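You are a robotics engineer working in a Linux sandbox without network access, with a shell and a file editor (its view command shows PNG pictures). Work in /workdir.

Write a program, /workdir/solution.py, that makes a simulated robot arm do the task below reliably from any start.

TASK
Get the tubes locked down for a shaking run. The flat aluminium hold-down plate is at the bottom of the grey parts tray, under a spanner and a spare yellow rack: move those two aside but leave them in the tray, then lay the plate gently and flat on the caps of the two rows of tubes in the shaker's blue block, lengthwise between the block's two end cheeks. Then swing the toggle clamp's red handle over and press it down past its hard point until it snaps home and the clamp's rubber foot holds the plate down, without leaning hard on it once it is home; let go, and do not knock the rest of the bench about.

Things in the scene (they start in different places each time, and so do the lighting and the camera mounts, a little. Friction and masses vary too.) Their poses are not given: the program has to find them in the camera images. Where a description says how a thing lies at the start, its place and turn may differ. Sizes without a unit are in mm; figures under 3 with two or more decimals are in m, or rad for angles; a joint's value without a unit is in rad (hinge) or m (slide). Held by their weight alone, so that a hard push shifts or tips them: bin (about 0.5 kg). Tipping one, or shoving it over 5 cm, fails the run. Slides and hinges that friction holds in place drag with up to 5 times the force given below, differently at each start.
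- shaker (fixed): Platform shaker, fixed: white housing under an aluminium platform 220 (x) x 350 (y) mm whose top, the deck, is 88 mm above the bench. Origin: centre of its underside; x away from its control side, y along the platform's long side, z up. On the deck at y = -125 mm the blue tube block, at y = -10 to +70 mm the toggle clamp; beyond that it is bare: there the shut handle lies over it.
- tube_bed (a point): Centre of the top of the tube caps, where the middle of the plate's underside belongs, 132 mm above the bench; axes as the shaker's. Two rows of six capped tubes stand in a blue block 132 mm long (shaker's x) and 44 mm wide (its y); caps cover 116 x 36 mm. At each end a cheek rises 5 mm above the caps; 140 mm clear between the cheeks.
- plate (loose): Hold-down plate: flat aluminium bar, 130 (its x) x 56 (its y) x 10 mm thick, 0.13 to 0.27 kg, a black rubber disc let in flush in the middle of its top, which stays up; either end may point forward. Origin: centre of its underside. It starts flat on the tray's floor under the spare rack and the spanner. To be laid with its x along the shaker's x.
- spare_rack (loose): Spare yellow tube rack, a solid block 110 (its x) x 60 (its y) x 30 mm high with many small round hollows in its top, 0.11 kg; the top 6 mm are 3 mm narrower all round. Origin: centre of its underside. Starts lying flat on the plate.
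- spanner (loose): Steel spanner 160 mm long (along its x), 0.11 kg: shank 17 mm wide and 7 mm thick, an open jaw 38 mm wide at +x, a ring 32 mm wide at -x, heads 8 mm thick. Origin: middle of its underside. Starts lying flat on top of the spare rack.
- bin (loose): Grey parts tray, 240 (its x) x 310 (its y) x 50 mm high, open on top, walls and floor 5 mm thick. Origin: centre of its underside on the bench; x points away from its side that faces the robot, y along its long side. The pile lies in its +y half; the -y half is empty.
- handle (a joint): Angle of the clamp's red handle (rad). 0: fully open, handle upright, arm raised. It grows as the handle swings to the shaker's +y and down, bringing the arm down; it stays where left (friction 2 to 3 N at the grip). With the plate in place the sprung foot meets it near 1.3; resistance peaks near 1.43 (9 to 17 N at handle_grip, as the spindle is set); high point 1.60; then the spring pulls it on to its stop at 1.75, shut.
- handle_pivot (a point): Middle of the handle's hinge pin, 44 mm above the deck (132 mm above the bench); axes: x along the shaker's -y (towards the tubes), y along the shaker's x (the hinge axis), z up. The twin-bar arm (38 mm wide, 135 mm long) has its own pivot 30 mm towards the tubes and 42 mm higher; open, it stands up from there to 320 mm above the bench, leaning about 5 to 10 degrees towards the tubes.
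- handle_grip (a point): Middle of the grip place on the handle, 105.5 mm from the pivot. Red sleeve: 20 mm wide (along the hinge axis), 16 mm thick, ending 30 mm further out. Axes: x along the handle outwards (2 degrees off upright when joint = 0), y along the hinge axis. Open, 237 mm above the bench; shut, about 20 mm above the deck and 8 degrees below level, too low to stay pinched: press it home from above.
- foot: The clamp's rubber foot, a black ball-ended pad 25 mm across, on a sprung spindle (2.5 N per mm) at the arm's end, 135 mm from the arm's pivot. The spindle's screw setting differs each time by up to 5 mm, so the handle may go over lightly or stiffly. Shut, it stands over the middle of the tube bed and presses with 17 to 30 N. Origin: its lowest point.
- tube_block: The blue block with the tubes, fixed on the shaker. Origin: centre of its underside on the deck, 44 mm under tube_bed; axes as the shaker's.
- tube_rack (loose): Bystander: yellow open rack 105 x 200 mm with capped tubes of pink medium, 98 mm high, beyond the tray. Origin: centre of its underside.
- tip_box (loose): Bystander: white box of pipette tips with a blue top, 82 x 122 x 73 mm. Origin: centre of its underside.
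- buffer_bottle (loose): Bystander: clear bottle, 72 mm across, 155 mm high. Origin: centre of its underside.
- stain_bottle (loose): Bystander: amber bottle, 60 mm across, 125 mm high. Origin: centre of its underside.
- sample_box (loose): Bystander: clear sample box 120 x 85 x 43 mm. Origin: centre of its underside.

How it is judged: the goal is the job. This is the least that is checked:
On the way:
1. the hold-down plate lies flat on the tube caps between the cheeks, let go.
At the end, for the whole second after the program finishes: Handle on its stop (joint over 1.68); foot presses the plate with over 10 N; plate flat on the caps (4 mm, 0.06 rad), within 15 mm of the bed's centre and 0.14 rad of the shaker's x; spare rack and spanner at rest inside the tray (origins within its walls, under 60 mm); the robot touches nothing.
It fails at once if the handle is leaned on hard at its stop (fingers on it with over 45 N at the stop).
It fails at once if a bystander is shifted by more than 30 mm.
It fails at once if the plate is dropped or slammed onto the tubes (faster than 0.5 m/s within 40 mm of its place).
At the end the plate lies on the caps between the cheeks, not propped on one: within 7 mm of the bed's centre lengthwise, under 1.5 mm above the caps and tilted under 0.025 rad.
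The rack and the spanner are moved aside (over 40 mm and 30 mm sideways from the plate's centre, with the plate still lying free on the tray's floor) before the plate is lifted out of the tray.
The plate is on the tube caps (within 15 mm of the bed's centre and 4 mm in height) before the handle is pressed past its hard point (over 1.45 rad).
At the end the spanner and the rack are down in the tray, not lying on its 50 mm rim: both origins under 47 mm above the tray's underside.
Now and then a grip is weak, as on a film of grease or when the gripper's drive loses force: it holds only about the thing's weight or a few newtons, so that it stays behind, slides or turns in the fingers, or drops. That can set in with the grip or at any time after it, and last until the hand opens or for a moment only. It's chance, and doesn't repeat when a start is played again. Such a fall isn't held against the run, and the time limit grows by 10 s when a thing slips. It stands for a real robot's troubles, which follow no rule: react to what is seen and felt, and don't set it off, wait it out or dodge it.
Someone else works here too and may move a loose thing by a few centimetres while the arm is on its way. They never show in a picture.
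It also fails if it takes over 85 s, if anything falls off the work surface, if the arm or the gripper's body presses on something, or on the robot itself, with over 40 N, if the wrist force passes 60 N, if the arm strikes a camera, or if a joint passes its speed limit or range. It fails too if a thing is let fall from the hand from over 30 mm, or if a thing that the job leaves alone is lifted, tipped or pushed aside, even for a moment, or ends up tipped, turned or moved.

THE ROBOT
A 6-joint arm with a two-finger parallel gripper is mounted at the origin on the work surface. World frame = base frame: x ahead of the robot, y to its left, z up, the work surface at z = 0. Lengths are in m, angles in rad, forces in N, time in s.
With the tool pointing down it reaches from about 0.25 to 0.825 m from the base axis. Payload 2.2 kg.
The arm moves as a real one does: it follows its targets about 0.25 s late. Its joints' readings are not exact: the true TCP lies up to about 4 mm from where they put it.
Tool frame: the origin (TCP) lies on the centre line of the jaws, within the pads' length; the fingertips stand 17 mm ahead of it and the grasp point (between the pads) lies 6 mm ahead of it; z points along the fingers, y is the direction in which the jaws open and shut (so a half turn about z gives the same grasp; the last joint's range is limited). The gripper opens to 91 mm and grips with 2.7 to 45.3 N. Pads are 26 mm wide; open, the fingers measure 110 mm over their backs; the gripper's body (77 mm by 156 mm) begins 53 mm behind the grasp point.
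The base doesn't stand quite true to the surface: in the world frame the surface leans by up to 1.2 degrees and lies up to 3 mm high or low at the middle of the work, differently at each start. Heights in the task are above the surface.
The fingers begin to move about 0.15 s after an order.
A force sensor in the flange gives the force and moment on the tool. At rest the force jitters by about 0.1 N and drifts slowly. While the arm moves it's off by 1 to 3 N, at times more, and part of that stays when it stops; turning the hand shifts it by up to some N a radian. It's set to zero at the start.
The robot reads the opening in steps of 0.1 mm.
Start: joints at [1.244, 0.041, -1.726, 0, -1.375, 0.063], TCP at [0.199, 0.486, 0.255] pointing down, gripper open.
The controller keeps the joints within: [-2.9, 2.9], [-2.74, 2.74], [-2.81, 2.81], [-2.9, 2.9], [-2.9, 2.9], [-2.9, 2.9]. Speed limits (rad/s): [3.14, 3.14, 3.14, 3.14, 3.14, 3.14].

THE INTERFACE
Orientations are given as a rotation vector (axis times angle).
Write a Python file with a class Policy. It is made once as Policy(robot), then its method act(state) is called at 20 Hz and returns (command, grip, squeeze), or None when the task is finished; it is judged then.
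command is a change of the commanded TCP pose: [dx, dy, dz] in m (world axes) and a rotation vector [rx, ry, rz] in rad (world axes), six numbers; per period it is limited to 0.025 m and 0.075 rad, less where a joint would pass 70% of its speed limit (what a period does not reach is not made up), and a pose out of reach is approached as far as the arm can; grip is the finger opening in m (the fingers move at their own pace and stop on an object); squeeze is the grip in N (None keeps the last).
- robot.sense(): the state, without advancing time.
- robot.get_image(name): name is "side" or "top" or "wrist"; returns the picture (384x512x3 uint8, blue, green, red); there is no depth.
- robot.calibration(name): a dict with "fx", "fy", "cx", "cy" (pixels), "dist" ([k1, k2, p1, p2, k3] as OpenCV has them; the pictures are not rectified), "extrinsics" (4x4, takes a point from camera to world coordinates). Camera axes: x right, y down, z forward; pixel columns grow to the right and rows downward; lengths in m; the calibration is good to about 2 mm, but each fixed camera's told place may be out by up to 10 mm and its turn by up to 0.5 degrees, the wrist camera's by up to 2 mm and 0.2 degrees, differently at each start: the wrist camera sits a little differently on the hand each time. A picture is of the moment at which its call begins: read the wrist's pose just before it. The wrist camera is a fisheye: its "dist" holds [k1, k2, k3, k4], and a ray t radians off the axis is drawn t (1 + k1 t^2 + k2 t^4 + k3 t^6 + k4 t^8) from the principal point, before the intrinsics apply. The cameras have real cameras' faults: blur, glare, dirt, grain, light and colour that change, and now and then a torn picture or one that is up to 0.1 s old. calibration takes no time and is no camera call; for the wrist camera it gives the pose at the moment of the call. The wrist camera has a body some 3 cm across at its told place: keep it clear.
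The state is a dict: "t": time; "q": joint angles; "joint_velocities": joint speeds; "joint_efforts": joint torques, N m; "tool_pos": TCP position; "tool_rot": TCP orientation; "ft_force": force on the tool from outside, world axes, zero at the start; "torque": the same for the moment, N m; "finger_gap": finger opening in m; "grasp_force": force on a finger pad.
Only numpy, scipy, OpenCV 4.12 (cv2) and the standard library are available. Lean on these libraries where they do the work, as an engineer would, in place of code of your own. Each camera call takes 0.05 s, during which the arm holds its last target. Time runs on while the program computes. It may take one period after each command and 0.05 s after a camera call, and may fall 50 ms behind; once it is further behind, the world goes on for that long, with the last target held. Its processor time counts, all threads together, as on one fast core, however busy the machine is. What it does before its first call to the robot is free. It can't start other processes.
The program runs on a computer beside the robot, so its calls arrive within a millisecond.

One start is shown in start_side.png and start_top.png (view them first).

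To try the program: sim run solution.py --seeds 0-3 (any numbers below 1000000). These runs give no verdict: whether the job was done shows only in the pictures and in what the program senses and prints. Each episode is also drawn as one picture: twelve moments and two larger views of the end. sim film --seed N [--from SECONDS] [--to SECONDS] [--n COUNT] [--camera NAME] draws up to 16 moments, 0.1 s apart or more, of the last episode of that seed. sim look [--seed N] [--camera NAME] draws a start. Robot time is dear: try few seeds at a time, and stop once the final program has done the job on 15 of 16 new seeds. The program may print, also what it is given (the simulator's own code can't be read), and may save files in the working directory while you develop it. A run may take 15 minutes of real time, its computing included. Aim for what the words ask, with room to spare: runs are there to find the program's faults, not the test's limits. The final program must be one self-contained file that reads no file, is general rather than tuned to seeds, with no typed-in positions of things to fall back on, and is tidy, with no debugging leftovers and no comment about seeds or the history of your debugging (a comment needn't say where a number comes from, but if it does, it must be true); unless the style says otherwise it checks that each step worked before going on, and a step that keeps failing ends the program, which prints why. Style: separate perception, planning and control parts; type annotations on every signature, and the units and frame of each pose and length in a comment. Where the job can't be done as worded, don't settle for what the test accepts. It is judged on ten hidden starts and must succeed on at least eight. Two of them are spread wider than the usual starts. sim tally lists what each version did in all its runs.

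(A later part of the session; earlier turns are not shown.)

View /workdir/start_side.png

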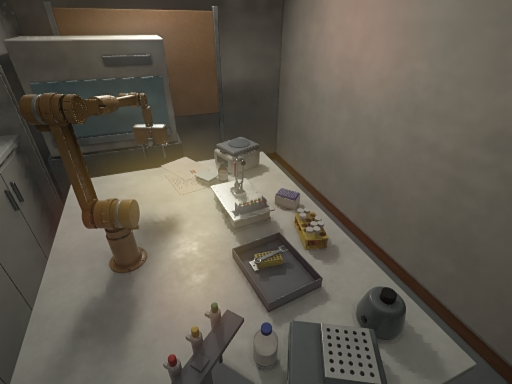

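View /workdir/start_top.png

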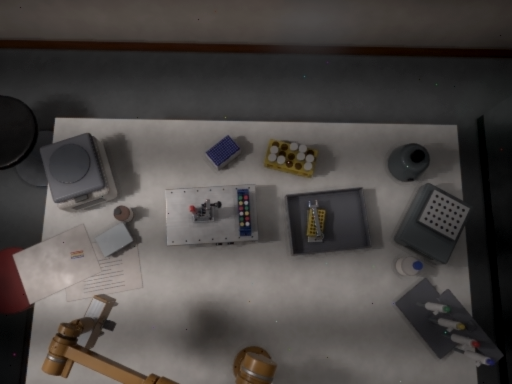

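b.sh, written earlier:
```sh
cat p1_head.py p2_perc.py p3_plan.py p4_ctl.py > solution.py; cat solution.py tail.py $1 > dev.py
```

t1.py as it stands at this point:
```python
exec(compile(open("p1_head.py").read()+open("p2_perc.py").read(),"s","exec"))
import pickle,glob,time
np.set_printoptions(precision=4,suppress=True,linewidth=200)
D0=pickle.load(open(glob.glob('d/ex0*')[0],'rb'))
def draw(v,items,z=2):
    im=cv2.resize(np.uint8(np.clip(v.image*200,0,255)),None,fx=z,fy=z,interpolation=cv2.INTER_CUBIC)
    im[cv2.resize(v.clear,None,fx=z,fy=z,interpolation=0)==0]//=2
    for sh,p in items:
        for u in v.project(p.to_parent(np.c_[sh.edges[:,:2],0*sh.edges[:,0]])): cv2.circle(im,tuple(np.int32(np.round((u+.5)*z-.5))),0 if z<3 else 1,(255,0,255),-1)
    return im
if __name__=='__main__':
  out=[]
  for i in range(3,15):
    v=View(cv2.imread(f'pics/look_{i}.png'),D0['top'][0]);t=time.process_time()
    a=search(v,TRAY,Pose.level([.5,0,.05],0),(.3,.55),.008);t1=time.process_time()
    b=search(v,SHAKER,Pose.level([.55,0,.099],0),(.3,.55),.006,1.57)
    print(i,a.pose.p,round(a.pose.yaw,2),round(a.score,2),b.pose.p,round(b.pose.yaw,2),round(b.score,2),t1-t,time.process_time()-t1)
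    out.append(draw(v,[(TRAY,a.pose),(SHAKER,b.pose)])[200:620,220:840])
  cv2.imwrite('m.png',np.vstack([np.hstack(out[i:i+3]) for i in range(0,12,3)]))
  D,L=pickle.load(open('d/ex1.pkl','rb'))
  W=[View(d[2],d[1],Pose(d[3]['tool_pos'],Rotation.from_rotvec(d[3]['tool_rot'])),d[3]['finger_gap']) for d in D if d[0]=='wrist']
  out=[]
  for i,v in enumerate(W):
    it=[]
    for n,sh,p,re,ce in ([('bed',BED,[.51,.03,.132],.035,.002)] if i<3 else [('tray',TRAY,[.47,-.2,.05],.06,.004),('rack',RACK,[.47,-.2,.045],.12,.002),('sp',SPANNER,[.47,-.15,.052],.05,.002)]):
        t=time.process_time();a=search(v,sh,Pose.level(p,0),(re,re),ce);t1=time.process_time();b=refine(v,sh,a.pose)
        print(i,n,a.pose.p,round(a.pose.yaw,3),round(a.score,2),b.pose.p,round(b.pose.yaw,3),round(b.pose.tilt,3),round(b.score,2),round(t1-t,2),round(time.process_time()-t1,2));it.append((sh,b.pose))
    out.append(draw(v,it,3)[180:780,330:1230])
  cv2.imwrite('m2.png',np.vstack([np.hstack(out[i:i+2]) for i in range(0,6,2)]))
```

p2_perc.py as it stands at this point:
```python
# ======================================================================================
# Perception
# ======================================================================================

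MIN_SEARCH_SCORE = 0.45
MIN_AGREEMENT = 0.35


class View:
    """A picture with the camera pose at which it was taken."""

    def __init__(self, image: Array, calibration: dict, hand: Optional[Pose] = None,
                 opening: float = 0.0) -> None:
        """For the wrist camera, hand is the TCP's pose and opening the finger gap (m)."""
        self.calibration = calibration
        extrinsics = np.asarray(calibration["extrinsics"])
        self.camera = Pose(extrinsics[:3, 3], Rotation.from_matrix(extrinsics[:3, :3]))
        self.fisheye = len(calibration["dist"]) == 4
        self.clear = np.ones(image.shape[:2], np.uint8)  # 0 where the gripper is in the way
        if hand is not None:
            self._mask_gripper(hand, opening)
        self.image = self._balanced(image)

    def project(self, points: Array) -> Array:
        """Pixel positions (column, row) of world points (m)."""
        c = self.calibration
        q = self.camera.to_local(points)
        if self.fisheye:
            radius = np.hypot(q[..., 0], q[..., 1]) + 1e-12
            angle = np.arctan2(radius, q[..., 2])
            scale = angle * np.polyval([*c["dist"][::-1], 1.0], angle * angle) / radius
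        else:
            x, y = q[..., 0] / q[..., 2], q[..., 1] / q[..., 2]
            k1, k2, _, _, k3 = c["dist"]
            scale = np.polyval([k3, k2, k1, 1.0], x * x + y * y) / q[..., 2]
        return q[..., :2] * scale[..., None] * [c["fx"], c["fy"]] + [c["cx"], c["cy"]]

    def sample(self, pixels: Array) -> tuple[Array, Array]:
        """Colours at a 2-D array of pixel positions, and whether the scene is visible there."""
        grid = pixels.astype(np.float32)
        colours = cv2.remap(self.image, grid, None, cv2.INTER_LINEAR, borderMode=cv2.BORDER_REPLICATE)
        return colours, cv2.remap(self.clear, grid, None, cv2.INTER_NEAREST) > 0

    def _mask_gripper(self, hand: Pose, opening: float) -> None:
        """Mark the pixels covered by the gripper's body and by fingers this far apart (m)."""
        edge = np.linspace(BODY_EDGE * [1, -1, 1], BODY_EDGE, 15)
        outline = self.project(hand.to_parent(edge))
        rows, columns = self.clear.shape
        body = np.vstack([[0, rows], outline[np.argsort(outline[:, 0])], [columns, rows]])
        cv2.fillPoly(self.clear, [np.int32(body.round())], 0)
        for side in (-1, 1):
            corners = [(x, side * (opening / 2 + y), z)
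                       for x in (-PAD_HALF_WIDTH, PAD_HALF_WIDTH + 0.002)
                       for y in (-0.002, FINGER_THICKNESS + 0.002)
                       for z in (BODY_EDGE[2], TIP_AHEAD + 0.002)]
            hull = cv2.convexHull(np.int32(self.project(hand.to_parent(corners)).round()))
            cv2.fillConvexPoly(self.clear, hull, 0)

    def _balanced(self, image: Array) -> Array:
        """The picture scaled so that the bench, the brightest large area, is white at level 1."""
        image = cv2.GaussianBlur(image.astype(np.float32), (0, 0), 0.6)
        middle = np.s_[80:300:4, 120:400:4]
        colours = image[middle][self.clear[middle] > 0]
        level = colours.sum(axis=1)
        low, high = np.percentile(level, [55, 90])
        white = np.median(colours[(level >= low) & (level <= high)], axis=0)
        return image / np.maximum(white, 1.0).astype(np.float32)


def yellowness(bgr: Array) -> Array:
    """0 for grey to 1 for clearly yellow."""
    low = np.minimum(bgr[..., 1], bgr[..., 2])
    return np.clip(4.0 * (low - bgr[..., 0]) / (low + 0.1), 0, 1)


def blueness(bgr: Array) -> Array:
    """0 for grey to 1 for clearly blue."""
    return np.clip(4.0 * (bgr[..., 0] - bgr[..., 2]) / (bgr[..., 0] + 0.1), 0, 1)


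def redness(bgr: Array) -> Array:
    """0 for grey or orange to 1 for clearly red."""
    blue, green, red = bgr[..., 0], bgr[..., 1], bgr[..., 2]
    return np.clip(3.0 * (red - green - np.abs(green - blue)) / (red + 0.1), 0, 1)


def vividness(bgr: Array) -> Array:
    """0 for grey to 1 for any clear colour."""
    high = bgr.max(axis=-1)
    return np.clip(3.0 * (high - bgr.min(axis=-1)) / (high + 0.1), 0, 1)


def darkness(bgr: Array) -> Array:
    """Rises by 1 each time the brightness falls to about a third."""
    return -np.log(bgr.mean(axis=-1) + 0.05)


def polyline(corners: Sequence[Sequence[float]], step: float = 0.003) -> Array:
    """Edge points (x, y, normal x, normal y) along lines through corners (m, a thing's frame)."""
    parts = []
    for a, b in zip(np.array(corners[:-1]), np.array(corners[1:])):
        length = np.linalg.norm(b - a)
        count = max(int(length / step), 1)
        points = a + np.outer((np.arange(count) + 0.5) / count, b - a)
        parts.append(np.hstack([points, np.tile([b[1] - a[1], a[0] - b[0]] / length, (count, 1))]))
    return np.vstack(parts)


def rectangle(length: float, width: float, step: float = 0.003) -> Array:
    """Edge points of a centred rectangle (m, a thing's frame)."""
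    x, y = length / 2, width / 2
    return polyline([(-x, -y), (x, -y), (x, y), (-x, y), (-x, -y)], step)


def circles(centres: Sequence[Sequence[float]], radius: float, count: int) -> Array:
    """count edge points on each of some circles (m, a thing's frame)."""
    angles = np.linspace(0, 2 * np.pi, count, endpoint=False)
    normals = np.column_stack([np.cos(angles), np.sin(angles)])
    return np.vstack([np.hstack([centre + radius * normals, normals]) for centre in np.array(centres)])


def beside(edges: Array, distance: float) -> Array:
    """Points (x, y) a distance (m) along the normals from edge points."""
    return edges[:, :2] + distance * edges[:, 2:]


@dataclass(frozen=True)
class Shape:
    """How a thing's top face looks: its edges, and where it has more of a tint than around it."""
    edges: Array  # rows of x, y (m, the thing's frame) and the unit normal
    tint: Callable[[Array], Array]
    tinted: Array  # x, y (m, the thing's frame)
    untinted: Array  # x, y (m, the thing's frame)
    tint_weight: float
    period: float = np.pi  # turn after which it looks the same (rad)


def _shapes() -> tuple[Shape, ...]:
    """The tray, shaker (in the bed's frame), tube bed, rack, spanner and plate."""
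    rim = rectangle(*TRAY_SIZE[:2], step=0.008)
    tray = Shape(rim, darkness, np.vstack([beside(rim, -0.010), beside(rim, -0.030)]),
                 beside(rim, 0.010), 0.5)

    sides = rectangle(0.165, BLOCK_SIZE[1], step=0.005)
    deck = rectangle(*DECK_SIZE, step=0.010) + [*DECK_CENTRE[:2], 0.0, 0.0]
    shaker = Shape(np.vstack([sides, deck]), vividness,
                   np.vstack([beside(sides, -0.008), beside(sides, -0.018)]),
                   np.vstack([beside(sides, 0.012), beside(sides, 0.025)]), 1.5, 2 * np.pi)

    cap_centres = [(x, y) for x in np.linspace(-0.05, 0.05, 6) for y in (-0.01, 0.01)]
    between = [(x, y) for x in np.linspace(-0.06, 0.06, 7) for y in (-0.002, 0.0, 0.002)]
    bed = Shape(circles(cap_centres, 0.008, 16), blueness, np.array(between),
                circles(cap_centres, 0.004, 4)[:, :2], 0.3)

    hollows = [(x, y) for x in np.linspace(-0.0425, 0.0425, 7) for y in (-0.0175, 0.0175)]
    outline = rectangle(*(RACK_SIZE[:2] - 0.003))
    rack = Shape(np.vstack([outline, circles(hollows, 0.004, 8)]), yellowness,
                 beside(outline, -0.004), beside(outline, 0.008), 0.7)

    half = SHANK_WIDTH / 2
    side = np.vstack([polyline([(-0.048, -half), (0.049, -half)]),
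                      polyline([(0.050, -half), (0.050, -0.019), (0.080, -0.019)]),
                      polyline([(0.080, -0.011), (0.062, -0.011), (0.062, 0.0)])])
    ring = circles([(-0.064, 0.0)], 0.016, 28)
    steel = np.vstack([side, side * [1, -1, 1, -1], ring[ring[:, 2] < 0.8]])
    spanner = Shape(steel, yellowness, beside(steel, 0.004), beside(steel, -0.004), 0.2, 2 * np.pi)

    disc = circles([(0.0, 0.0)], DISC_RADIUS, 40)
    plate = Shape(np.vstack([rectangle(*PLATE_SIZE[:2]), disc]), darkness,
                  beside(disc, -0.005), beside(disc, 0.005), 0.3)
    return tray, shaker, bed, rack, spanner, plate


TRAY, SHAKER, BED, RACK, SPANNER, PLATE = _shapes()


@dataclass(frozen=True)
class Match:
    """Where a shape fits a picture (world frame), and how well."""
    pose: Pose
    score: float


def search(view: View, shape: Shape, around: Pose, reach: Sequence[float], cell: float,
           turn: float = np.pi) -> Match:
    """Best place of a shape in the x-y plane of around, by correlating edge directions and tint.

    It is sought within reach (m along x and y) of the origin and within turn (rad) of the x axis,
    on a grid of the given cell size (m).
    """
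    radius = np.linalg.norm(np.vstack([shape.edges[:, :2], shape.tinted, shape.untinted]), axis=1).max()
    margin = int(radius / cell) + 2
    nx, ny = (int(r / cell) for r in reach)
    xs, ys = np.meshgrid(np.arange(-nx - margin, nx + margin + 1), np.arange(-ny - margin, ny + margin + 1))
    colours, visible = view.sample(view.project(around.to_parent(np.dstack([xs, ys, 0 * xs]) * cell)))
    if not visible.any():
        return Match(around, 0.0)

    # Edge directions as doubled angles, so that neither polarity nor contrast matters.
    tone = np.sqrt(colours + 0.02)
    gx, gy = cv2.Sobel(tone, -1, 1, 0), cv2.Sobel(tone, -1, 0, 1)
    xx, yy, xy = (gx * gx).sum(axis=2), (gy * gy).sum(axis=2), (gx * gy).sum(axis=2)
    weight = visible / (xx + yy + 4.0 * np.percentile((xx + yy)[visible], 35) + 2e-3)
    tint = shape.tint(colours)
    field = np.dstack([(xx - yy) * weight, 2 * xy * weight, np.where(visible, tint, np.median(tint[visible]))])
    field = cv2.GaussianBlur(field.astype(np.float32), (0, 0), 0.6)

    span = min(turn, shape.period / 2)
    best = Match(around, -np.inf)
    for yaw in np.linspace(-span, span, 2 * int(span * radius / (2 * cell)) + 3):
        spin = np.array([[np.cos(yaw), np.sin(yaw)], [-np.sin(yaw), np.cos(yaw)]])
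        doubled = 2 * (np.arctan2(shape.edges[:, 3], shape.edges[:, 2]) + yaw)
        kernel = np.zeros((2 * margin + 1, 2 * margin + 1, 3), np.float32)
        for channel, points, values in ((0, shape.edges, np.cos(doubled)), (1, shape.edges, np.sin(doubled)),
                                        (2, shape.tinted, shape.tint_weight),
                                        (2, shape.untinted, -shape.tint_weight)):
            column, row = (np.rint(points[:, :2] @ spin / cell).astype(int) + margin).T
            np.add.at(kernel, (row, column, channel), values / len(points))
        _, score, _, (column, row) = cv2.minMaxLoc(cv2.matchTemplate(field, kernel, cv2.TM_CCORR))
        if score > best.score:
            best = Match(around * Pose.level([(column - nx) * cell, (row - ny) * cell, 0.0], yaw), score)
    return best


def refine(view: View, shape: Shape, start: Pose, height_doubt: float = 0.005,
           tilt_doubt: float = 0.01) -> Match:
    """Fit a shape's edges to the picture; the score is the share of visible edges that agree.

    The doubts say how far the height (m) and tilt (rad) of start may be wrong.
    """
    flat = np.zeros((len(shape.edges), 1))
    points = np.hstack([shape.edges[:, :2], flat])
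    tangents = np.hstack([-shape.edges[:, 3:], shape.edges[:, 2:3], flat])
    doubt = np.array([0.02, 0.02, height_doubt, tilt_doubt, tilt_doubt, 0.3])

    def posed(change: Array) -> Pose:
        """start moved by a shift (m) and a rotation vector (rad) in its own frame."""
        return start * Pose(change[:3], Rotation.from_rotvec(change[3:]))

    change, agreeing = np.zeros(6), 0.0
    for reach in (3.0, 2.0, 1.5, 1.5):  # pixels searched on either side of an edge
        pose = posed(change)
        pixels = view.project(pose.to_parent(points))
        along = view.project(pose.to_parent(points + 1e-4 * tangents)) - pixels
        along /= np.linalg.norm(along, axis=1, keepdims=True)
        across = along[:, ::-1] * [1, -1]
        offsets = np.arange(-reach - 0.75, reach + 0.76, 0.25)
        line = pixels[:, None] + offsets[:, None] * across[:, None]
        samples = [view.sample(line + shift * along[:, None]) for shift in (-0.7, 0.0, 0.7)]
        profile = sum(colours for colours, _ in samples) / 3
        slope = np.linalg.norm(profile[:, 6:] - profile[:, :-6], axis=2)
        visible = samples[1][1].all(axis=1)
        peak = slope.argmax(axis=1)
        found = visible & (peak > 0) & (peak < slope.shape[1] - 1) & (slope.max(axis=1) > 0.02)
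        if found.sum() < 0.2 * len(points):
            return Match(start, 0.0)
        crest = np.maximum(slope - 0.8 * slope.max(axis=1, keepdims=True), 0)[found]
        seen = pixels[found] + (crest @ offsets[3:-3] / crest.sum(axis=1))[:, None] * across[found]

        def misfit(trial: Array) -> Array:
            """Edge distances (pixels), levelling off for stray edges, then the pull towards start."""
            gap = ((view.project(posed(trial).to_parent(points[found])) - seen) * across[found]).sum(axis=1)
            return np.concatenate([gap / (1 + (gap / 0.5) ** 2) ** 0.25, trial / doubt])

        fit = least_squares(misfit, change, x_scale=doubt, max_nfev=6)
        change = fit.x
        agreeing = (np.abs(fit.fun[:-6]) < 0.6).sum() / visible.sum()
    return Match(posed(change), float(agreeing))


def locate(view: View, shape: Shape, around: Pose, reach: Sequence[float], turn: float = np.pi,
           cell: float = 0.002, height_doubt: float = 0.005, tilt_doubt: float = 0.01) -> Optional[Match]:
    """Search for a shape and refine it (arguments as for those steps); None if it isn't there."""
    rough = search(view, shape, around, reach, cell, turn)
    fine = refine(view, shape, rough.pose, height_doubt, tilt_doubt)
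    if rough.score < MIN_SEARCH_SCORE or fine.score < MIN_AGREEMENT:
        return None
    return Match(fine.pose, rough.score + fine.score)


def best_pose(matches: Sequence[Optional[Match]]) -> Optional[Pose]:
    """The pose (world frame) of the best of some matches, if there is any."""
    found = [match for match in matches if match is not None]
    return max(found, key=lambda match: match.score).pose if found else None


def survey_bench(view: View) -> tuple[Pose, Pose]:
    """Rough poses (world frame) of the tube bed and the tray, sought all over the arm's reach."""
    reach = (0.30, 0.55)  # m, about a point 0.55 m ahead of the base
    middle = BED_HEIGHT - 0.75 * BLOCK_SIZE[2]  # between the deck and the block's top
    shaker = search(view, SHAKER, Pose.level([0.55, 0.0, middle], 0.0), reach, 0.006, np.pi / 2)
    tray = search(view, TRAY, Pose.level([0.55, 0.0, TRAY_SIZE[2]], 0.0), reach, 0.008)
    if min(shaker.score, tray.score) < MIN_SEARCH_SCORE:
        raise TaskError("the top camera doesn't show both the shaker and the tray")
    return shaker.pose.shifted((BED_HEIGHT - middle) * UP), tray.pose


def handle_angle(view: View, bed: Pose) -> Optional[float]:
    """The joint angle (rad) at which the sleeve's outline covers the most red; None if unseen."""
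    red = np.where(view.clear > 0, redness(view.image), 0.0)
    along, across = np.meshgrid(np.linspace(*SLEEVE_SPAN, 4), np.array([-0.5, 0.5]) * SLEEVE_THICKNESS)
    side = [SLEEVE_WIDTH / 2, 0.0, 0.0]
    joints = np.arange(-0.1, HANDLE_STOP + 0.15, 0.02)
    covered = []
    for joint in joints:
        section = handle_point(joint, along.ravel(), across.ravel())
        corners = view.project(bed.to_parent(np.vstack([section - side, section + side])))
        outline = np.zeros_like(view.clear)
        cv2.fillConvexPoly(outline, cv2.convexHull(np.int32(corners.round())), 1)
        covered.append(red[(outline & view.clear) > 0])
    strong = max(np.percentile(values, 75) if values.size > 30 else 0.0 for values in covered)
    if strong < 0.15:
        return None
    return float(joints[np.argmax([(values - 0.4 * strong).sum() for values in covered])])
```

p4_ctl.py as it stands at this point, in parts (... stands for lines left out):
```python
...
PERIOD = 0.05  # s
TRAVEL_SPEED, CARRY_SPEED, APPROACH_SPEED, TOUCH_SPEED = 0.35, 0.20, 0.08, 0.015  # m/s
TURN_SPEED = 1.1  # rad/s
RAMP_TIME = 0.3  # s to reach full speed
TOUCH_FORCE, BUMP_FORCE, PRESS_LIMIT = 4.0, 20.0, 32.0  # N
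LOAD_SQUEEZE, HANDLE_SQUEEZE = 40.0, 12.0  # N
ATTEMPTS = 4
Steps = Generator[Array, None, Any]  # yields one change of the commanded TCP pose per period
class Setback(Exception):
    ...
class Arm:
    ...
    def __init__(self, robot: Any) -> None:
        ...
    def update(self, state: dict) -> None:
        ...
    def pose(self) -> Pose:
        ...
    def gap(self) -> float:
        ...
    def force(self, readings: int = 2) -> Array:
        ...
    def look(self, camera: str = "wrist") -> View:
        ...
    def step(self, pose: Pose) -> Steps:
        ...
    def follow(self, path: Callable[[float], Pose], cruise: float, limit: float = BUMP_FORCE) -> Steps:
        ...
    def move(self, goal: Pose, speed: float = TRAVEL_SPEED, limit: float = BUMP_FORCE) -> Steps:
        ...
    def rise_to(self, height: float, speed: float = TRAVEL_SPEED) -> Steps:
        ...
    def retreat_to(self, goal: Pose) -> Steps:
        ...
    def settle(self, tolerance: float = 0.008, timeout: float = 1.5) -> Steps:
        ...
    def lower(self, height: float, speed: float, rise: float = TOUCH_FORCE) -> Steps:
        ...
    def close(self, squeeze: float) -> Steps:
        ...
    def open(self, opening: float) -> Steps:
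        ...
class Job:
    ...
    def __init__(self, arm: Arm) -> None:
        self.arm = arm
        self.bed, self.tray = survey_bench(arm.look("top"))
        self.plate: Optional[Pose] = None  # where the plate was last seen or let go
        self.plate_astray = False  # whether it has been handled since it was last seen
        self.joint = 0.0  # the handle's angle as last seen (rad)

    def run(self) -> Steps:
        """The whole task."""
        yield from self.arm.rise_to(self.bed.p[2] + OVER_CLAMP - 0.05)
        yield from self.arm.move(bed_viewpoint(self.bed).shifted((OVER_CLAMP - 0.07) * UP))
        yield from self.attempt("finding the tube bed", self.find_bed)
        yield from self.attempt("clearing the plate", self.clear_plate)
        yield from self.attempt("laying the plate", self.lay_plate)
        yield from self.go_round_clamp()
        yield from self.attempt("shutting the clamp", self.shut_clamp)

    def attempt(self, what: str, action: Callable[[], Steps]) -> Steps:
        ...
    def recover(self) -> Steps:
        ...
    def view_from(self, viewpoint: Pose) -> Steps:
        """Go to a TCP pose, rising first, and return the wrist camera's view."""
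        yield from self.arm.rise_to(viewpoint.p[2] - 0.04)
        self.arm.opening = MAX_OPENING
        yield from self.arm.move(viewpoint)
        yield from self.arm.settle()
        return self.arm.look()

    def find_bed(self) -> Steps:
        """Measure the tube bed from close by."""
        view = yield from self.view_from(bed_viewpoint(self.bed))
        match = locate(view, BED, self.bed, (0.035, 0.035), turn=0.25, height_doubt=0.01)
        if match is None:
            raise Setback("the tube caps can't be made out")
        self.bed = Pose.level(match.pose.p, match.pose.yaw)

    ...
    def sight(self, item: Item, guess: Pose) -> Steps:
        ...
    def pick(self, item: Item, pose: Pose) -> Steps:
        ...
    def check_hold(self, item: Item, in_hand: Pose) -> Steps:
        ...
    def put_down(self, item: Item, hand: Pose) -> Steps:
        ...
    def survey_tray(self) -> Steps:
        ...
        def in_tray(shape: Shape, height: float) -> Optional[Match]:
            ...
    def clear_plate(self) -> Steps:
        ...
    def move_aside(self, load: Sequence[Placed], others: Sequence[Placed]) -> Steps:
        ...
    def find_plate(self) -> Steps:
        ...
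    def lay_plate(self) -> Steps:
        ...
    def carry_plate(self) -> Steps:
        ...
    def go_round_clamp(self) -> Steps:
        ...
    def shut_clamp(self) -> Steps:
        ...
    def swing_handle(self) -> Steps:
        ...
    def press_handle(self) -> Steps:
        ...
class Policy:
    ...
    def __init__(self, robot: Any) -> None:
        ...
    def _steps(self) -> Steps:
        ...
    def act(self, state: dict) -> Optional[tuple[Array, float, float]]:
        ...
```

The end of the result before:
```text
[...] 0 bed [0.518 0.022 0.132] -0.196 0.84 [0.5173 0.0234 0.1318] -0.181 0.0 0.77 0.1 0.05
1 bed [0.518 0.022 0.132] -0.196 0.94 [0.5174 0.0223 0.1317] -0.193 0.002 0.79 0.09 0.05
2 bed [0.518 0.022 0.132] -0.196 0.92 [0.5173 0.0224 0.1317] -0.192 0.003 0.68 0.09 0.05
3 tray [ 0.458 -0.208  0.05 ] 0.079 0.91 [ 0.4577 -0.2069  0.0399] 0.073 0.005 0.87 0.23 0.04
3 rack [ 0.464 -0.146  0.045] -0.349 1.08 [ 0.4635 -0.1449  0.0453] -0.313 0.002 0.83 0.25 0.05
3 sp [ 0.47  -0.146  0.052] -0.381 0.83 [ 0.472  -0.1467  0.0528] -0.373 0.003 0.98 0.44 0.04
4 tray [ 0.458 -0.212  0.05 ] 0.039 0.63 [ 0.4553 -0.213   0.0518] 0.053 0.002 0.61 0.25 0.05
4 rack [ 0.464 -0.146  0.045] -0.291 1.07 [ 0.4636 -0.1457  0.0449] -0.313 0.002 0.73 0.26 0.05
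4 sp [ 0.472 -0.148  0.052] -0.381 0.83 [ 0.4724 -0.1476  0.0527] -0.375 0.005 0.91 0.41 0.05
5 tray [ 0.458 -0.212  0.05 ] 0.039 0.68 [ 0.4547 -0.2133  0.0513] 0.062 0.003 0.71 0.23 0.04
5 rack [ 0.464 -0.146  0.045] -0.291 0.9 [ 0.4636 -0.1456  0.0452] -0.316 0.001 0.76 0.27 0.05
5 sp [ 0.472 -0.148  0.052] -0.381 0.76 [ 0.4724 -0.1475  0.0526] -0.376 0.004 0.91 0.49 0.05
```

```bash
cd /workdir; python3 - <<'E'
s=open('p2_perc.py').read()
a=s.index("def vividness");b=s.index("def darkness")
s=s[:a]+'''def vividness(bgr: Array) -> Array:
    """0 for grey to 1 for the clearest colours in that part of a picture, however washed out it is."""
    high = bgr.max(axis=-1)
    saturation = (high - bgr.min(axis=-1)) / (high + 0.1)
    nearby = cv2.dilate(cv2.blur(saturation, (3, 3)), np.ones((15, 15), np.uint8))
    return np.clip(saturation / np.clip(0.8 * nearby, 0.12, 0.35), 0, 1)


'''+s[b:]
a=s.index("def survey_bench");b=s.index("def handle_angle")
s=s[:a]+'''def survey_bench(view: View) -> tuple[Match, Match]:
    """Rough places of the tube bed and of the tray, sought all over the arm's workspace."""
    middle = BED_HEIGHT - 0.75 * BLOCK_SIZE[2]  # between the deck and the block's top
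    shaker = search(view, SHAKER, WORKSPACE.shifted(middle * UP), WORKSPACE_REACH, 0.006, np.pi / 3)
    tray = search(view, TRAY, WORKSPACE.shifted(TRAY_SIZE[2] * UP), WORKSPACE_REACH, 0.008, np.pi / 3)
    return Match(shaker.pose.shifted((BED_HEIGHT - middle) * UP), shaker.score), tray


'''+s[b:]
s=s.replace("MIN_AGREEMENT = 0.35\n","""MIN_AGREEMENT = 0.35
WORKSPACE = Pose.level([0.54, 0.0, 0.0], 0.0)  # middle of the arm's reach on the bench
WORKSPACE_REACH = (0.29, 0.55)  # m along its x and y
""")
open('p2_perc.py','w').write(s)
s=open('p4_ctl.py').read()
s=s.replace('''        self.bed, self.tray = survey_bench(arm.look("top"))
''','''        self.bed = self.tray = WORKSPACE  # until they have been found
''')
s=s.replace('''        yield from self.arm.rise_to(self.bed.p[2] + OVER_CLAMP - 0.05)
        yield from self.arm.move(bed_viewpoint(self.bed).shifted((OVER_CLAMP - 0.07) * UP))
''','''        yield from self.find_places()
''')
s=s.replace('''    def find_bed(self)''','''    def find_places(self) -> Steps:
        """Find the shaker and the tray roughly, and go high above the bed."""
        arm, height = self.arm, BED_HEIGHT + OVER_CLAMP
        bed, tray = survey_bench(arm.look("top"))
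        yield from arm.rise_to(height - 0.02)
        if bed.score < 1.0 or tray.score < 0.75:  # doubtful: ask the wrist camera too
            view = yield from self.view_from(hand_pose(WORKSPACE.to_parent([-0.12, 0.0, height]), 0.0))
            bed, tray = (max(pair, key=lambda match: match.score) for pair in zip((bed, tray), survey_bench(view)))
        if min(bed.score, tray.score) < MIN_SEARCH_SCORE:
            raise TaskError("the cameras don't show both the shaker and the tray")
        self.bed, self.tray = bed.pose, tray.pose
        viewpoint = bed_viewpoint(self.bed)
        yield from arm.move(Pose(np.append(viewpoint.p[:2], height), viewpoint.r))

    def find_bed(self)''')
open('p4_ctl.py','w').write(s)
E
OMP_NUM_THREADS=1 python3 t1.py | head -12; sh b.sh; sim run dev.py --seeds 0
```

```text
3 [ 0.428 -0.24   0.05 ] -0.16 1.1 [0.49  0.03  0.099] -0.19 1.35 0.21221654999999995 0.7877757200000002
4 [ 0.46 -0.24  0.05] -0.16 0.92 [ 0.52  -0.012  0.099] 0.0 1.41 0.21219249900000015 0.706918011
5 [ 0.628 -0.24   0.05 ] -0.16 1.08 [0.55  0.024 0.099] -0.26 1.33 0.17401917099999986 0.6722780689999999
6 [ 0.58  -0.344  0.05 ] -0.16 1.01 [0.562 0.048 0.099] -0.07 1.27 0.18115533000000017 0.6293461999999996
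7 [ 0.508 -0.232  0.05 ] -0.08 1.06 [0.526 0.024 0.099] -0.07 1.39 0.15701025999999985 0.6480320400000004
8 [ 0.492 -0.304  0.05 ] 0.0 1.2 [0.538 0.042 0.099] -0.22 1.27 0.18509128200000013 0.7122087769999998
9 [ 0.548 -0.352  0.05 ] -0.08 1.6 [0.538 0.072 0.099] 0.07 1.2 0.2128057719999994 0.743597319
10 [ 0.58  -0.344  0.05 ] 0.16 0.88 [0.58  0.012 0.099] 0.15 1.25 0.18268546800000074 0.6810611299999998
11 [ 0.628 -0.248  0.05 ] 0.08 1.01 [0.586 0.024 0.099] -0.19 1.25 0.17732141000000112 0.6745095899999995
12 [ 0.468 -0.256  0.05 ] -0.16 0.94 [0.478 0.024 0.099] -0.26 1.07 0.1906481600000003 0.6281841300000011
13 [ 0.524 -0.296  0.05 ] -0.16 1.04 [0.496 0.066 0.099] -0.15 1.45 0.162243608999999 0.6073702490000006
14 [ 0.556 -0.28   0.05 ] -0.16 1.1 [0.568 0.042 0.099] -0.07 1.3 0.2001186500000003 0.7078959880000006
seed 0: ran (12.62 s, 0.22 s of it while the program computed)
  peaks (forces smoothed over 0.04 s; joint_speed as a share of its limit): {'wrist_N': 1.77, 'joint_speed': 0.41}
  printed:
    5.5 s, finding the tube bed: the tube caps can't be made out
    7.2 s, finding the tube bed: the tube caps can't be made out
    8.9 s, finding the tube bed: the tube caps can't be made out
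    10.7 s, finding the tube bed: the tube caps can't be made out
    Stopped at 11.3 s: finding the tube bed failed 4 times
    d/r_31952.pkl
    top SHAKER [ 0.774 -0.15   0.099] 0.71 1.07
    top TRAY [ 0.468 -0.216  0.05 ] 0.07 0.94
    5.4 v1 BED [ 0.791  -0.1463  0.1245] yaw 0.802 tilt 0.001 sc 0.21 0.28
    7.1 v2 BED [ 0.7909 -0.1464  0.1249] yaw 0.798 tilt 0.000 sc 0.20 0.26
    8.9 v3 BED [ 0.7911 -0.146   0.1244] yaw 0.792 tilt 0.001 sc 0.21 0.26
    10.6 v4 BED [ 0.7911 -0.1462  0.1247] yaw 0.802 tilt 0.001 sc 0.21 0.29
seed 0 drawn, picture: /workdir/pics/film_3_0.png
1 run
```

```bash
cd /workdir; mkdir -p tops; for i in 2 3 4 5 6 7 8 9 10 11 12 13; do cp pics/look_$((i+1)).png tops/$i.png; done; cp pics/look_1.png tops/1.png
for i in 0 $(seq 14 59); do f=$(sim look --seed $i --camera top | awk '{print $2}'); mv $f tops/$i.png; done
python3 - <<'E'
s=open('p2_perc.py').read()
a=s.index("def vividness");b=s.index("def darkness")
s=s[:a]+'''def blue_contrast(bgr: Array) -> Array:
    """0 for grey to 1 for the clearest blue in that part of a picture, however washed out it is."""
    blue = np.maximum(bgr[..., 0] - bgr[..., 2], 0) / (bgr[..., 0] + 0.1)
    nearby = cv2.dilate(cv2.blur(blue, (3, 3)), np.ones((15, 15), np.uint8))
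    return np.clip(blue / np.clip(0.5 * nearby, 0.08, 0.3), 0, 1)


'''+s[b:]
s=s.replace('''vividness,
                   np.vstack([beside(sides, -0.008), beside(sides, -0.018)]),
                   np.vstack([beside(sides, 0.012), beside(sides, 0.025)]), 1.5, 2 * np.pi)''','''blue_contrast,
                   np.vstack([beside(sides, -0.004), beside(sides, -BLOCK_SIZE[1] / 2)]),
                   np.vstack([beside(sides, 0.012), beside(sides, 0.022)]), 2.0, 2 * np.pi)''')
open('p2_perc.py','w').write(s)
E
cat > t2.py <<'E'
exec(compile(open("p1_head.py").read()+open("p2_perc.py").read(),"s","exec"))
import pickle,glob,time
from multiprocessing import Pool
np.set_printoptions(precision=3,suppress=True,linewidth=200)
D0=pickle.load(open(glob.glob('d/ex0*')[0],'rb'))
def f(i):
    v=View(cv2.imread(f'tops/{i}.png'),D0['top'][0])
    b,t=survey_bench(v)
    alt=search(v,SHAKER,Pose.level([.8,0,.099],0),(.09,.5),.006,1.05).score, search(v,SHAKER,Pose.level([.55,-.37,.099],0),(.29,.2),.006,1.05).score
    return f"{i} {b.pose.p} {b.pose.yaw:.2f} {b.score:.2f} alt {max(alt):.2f} | {t.pose.p} {t.pose.yaw:.2f} {t.score:.2f}"
print('\n'.join(Pool(4).map(f,range(60))))
E
OMP_NUM_THREADS=1 python3 t2.py
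```

```text
0 [ 0.444 -0.33   0.132] -0.04 1.18 alt 1.14 | [ 0.468 -0.216  0.05 ] 0.07 0.94
1 [ 0.534 -0.126  0.132] 0.00 1.37 alt 1.23 | [ 0.556 -0.248  0.05 ] 0.00 1.16
2 [0.492 0.024 0.132] -0.19 1.03 alt 0.81 | [ 0.428 -0.24   0.05 ] -0.15 1.10
3 [ 0.522 -0.012  0.132] 0.00 1.06 alt 0.99 | [ 0.46 -0.24  0.05] -0.15 0.92
4 [0.558 0.018 0.132] -0.22 1.00 alt 0.92 | [ 0.628 -0.232  0.05 ] -0.22 1.09
5 [ 0.522 -0.456  0.132] -0.15 1.12 alt 1.12 | [ 0.58  -0.344  0.05 ] -0.15 1.01
6 [0.522 0.024 0.132] -0.07 1.01 alt 0.97 | [ 0.508 -0.232  0.05 ] -0.07 1.07
7 [ 0.504 -0.414  0.132] 0.07 1.21 alt 1.21 | [ 0.492 -0.304  0.05 ] 0.00 1.21
8 [ 0.546 -0.456  0.132] 0.00 1.27 alt 1.26 | [ 0.548 -0.352  0.05 ] -0.07 1.59
9 [0.582 0.012 0.132] 0.15 0.98 alt 0.93 | [ 0.58  -0.344  0.05 ] 0.15 0.88
10 [0.588 0.018 0.132] -0.15 1.02 alt 0.99 | [ 0.628 -0.248  0.05 ] 0.07 1.02
11 [0.474 0.024 0.132] -0.22 1.23 alt 0.88 | [ 0.468 -0.256  0.05 ] -0.15 0.94
12 [0.498 0.06  0.132] -0.15 1.04 alt 0.99 | [ 0.524 -0.296  0.05 ] -0.15 1.04
13 [ 0.54  -0.39   0.132] -0.11 0.96 alt 0.98 | [ 0.556 -0.28   0.05 ] -0.15 1.10
14 [ 0.462 -0.36   0.132] -0.19 1.18 alt 1.17 | [ 0.516 -0.256  0.05 ] -0.15 1.02
15 [0.546 0.036 0.132] -0.22 1.33 alt 0.81 | [ 0.604 -0.352  0.05 ] -0.07 1.10
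16 [ 0.522 -0.384  0.132] 0.07 1.03 alt 1.00 | [ 0.516 -0.272  0.05 ] 0.00 0.91
17 [ 0.534 -0.45   0.132] 0.04 0.88 alt 0.88 | [ 0.532 -0.32   0.05 ] 0.00 1.15
18 [ 0.522 -0.486  0.132] 0.00 1.19 alt 1.17 | [ 0.556 -0.376  0.05 ] 0.00 0.99
19 [ 0.408 -0.354  0.132] -0.04 1.21 alt 1.22 | [ 0.42  -0.232  0.05 ] 0.00 1.20
20 [ 0.504 -0.156  0.132] 0.00 1.48 alt 1.28 | [ 0.492 -0.288  0.05 ] 0.15 1.00
21 [0.534 0.048 0.132] -0.15 1.35 alt 0.94 | [ 0.644 -0.224  0.05 ] -0.15 1.11
22 [ 0.528 -0.228  0.132] 0.00 1.15 alt 1.14 | [ 0.508 -0.368  0.05 ] 0.07 0.95
23 [0.582 0.306 0.132] -0.22 1.10 alt 0.84 | [ 0.516 -0.312  0.05 ] -0.15 0.92
24 [ 0.552 -0.354  0.132] -0.19 1.21 alt 1.20 | [ 0.58  -0.248  0.05 ] -0.15 1.03
25 [0.468 0.456 0.132] -0.22 0.94 alt 0.83 | [ 0.436 -0.312  0.05 ] 0.07 0.90
26 [ 0.642 -0.246  0.132] -0.07 1.33 alt 1.33 | [ 0.612 -0.368  0.05 ] -0.15 1.14
27 [ 0.456 -0.33   0.132] 0.07 1.08 alt 1.09 | [ 0.444 -0.216  0.05 ] 0.00 0.98
28 [ 0.492 -0.432  0.132] 0.07 1.23 alt 1.22 | [ 0.5   -0.328  0.05 ] 0.15 1.09
29 [0.48  0.    0.132] -0.07 1.18 alt 0.78 | [ 0.508 -0.36   0.05 ] 0.00 1.14
30 [0.498 0.024 0.132] 0.00 1.17 alt 0.78 | [ 0.532 -0.368  0.05 ] -0.15 0.94
31 [0.558 0.006 0.132] 0.07 1.09 alt 0.86 | [ 0.5   -0.352  0.05 ] 0.00 1.11
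32 [ 0.564 -0.3    0.132] 0.00 1.03 alt 1.03 | [ 0.58  -0.184  0.05 ] 0.07 1.24
33 [ 0.492 -0.132  0.132] 0.00 1.32 alt 1.27 | [ 0.468 -0.272  0.05 ] 0.00 1.13
34 [0.444 0.432 0.132] -0.41 0.85 alt 0.85 | [ 0.54 -0.2   0.05] 0.07 1.06
35 [0.504 0.294 0.132] 0.22 0.92 alt 0.86 | [ 0.404 -0.336  0.05 ] 0.15 1.15
36 [0.504 0.042 0.132] -0.04 1.02 alt 0.91 | [ 0.54 -0.24  0.05] 0.07 1.06
37 [ 0.582 -0.396  0.132] -0.04 1.37 alt 1.33 | [ 0.58 -0.28  0.05] -0.15 1.04
38 [ 0.504 -0.39   0.132] 0.00 1.31 alt 1.32 | [ 0.54 -0.28  0.05] 0.00 1.13
39 [ 0.444 -0.048  0.132] -0.04 1.41 alt 1.16 | [ 0.46  -0.176  0.05 ] -0.07 1.01
40 [ 0.582 -0.504  0.132] 0.04 1.10 alt 1.10 | [ 0.572 -0.384  0.05 ] -0.07 1.11
41 [ 0.462 -0.09   0.132] 0.07 1.21 alt 1.16 | [ 0.492 -0.224  0.05 ] 0.00 0.99
42 [ 0.426 -0.342  0.132] 0.04 1.32 alt 1.32 | [ 0.444 -0.232  0.05 ] 0.07 1.00
43 [0.57  0.    0.132] 0.11 1.13 alt 1.06 | [ 0.5   -0.336  0.05 ] -0.07 1.04
44 [0.522 0.006 0.132] 0.22 1.09 alt 0.99 | [ 0.556 -0.312  0.05 ] 0.00 0.98
45 [ 0.582 -0.474  0.132] -0.07 1.06 alt 1.06 | [ 0.612 -0.352  0.05 ] 0.00 0.95
46 [ 0.522 -0.396  0.132] 0.07 1.20 alt 1.22 | [ 0.516 -0.296  0.05 ] 0.07 1.29
47 [ 0.588 -0.39   0.132] 0.07 1.21 alt 1.21 | [ 0.596 -0.28   0.05 ] 0.15 1.09
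48 [ 0.504 -0.396  0.132] -0.07 1.06 alt 1.05 | [ 0.524 -0.288  0.05 ] 0.00 1.03
49 [ 0.438 -0.372  0.132] 0.15 1.18 alt 1.18 | [ 0.452 -0.256  0.05 ] 0.15 1.06
50 [0.594 0.054 0.132] 0.19 1.19 alt 1.16 | [ 0.476 -0.224  0.05 ] 0.00 1.67
51 [0.36  0.492 0.132] -0.49 1.02 alt 0.97 | [ 0.46  -0.232  0.05 ] 0.07 0.96
52 [0.396 0.48  0.132] -0.75 0.91 alt 0.82 | [ 0.54  -0.312  0.05 ] -0.15 1.20
53 [0.456 0.324 0.132] 0.22 1.04 alt 0.97 | [ 0.58  -0.256  0.05 ] 0.07 1.02
54 [0.522 0.03  0.132] 0.00 1.38 alt 0.90 | [ 0.508 -0.352  0.05 ] -0.15 1.02
55 [ 0.582 -0.366  0.132] 0.11 1.14 alt 1.15 | [ 0.596 -0.264  0.05 ] 0.15 0.88
56 [0.582 0.006 0.132] 0.07 1.30 alt 0.87 | [ 0.58  -0.288  0.05 ] 0.00 1.07
57 [0.552 0.006 0.132] -0.04 1.37 alt 1.31 | [ 0.476 -0.32   0.05 ] 0.07 1.11
58 [ 0.366 -0.444  0.132] -0.15 1.23 alt 1.23 | [ 0.404 -0.328  0.05 ] 0.00 1.14
59 [ 0.504 -0.198  0.132] -0.07 1.10 alt 1.10 | [ 0.492 -0.336  0.05 ] 0.07 0.93
```

```bash
cd /workdir; python3 - <<'E'
s=open('p2_perc.py').read()
a=s.index("def blue_contrast");b=s.index("def darkness")
s=s[:a]+'''def motley(bgr: Array) -> Array:
    """0 to 1: clear colour, however washed out, where red, green and blue lie close together."""
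    high = bgr.max(axis=-1)
    window = np.ones((11, 11), np.uint8)
    blue, green, red = np.moveaxis(bgr / (high[..., None] + 0.1), -1, 0)
    excesses = (red - np.maximum(green, blue), green - np.maximum(red, blue), blue - red)
    mixture = np.min([cv2.dilate(excess, window) for excess in excesses], axis=0)
    saturation = (high - bgr.min(axis=-1)) / (high + 0.1)
    nearby = cv2.dilate(cv2.blur(saturation, (3, 3)), window)
    return np.clip(saturation / np.clip(0.8 * nearby, 0.12, 0.35), 0, 1) * np.clip(mixture / 0.08, 0, 1)


'''+s[b:]
s=s.replace('''blue_contrast,
                   np.vstack([beside(sides, -0.004), beside(sides, -BLOCK_SIZE[1] / 2)]),
                   np.vstack([beside(sides, 0.012), beside(sides, 0.022)]), 2.0, 2 * np.pi)''','''motley,
                   np.vstack([beside(sides, -0.008), beside(sides, -0.018)]),
                   np.vstack([beside(sides, 0.012), beside(sides, 0.025)]), 1.5, 2 * np.pi)''')
open('p2_perc.py','w').write(s)
E
OMP_NUM_THREADS=1 python3 t2.py | cut -d'|' -f1 | paste - - 
```

```text
0 [0.534 0.024 0.132] -0.15 0.92 alt 0.58 	1 [0.558 0.054 0.132] 0.22 1.48 alt 0.54 
2 [0.504 0.024 0.132] -0.15 1.29 alt 0.57 	3 [ 0.522 -0.006  0.132] 0.00 1.50 alt 0.59 
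4 [0.558 0.024 0.132] -0.22 1.30 alt 0.62 	5 [0.57  0.048 0.132] -0.04 1.34 alt 0.62 
6 [0.534 0.024 0.132] 0.00 1.42 alt 0.55 	7 [0.546 0.042 0.132] -0.19 1.39 alt 0.65 
8 [0.54  0.072 0.132] 0.11 1.35 alt 0.91 	9 [0.582 0.012 0.132] 0.15 1.17 alt 0.53 
10 [0.588 0.024 0.132] -0.19 1.27 alt 0.64 	11 [0.48  0.024 0.132] -0.26 0.80 alt 0.47 
12 [0.504 0.06  0.132] -0.11 1.45 alt 0.55 	13 [0.57  0.042 0.132] -0.07 1.29 alt 0.60 
14 [0.552 0.048 0.132] 0.00 1.38 alt 0.53 	15 [0.552 0.03  0.132] -0.19 1.39 alt 0.65 
16 [0.528 0.018 0.132] -0.15 1.16 alt 0.56 	17 [ 0.576 -0.012  0.132] 0.00 1.41 alt 0.57 
18 [0.534 0.03  0.132] -0.19 1.37 alt 0.48 	19 [0.504 0.066 0.132] -0.19 1.27 alt 0.67 
20 [0.528 0.036 0.132] 0.00 1.45 alt 0.44 	21 [0.534 0.054 0.132] -0.15 0.93 alt 0.65 
22 [0.534 0.    0.132] 0.00 0.99 alt 0.42 	23 [0.564 0.036 0.132] -0.15 1.25 alt 0.55 
24 [0.528 0.006 0.132] 0.00 1.59 alt 0.64 	25 [ 0.522 -0.006  0.132] 0.00 1.43 alt 0.50 
26 [0.558 0.006 0.132] 0.04 1.45 alt 0.60 	27 [0.594 0.03  0.132] 0.00 1.34 alt 0.64 
28 [0.54  0.036 0.132] -0.19 1.10 alt 0.64 	29 [0.486 0.006 0.132] -0.07 1.42 alt 0.55 
30 [0.504 0.024 0.132] 0.00 1.49 alt 0.52 	31 [0.564 0.006 0.132] 0.07 1.22 alt 0.62 
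32 [0.522 0.03  0.132] 0.00 1.41 alt 0.65 	33 [0.546 0.024 0.132] -0.11 1.39 alt 0.66 
34 [0.498 0.054 0.132] 0.00 1.36 alt 0.61 	35 [0.54  0.018 0.132] 0.19 1.44 alt 0.60 
36 [0.51  0.042 0.132] 0.00 1.35 alt 0.64 	37 [0.564 0.018 0.132] 0.11 1.26 alt 0.60 
38 [ 0.564 -0.006  0.132] 0.00 1.48 alt 0.62 	39 [0.534 0.036 0.132] -0.07 0.81 alt 0.58 
40 [0.534 0.024 0.132] -0.15 1.34 alt 0.60 	41 [0.612 0.042 0.132] 0.15 0.84 alt 0.60 
42 [0.594 0.042 0.132] 0.07 1.43 alt 0.57 	43 [0.576 0.    0.132] 0.11 1.41 alt 0.54 
44 [0.516 0.012 0.132] 0.19 1.36 alt 0.63 	45 [0.57  0.018 0.132] 0.15 1.35 alt 0.55 
46 [0.612 0.    0.132] 0.07 1.19 alt 0.72 	47 [0.558 0.036 0.132] -0.11 1.43 alt 1.01 
48 [0.546 0.024 0.132] 0.00 1.35 alt 0.57 	49 [0.528 0.018 0.132] 0.04 1.48 alt 0.62 
50 [0.6   0.054 0.132] 0.22 1.34 alt 0.63 	51 [0.564 0.018 0.132] -0.11 1.30 alt 0.57 
52 [0.516 0.042 0.132] -0.19 1.36 alt 0.57 	53 [0.534 0.06  0.132] 0.22 1.29 alt 0.57 
54 [0.528 0.03  0.132] 0.00 1.24 alt 0.56 	55 [0.582 0.048 0.132] -0.11 1.32 alt 0.60 
56 [0.582 0.    0.132] 0.11 1.18 alt 0.65 	57 [0.558 0.006 0.132] 0.00 1.58 alt 0.61 
58 [0.576 0.024 0.132] 0.00 1.49 alt 0.56 	59 [0.54  0.048 0.132] 0.04 1.01 alt 0.50
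```

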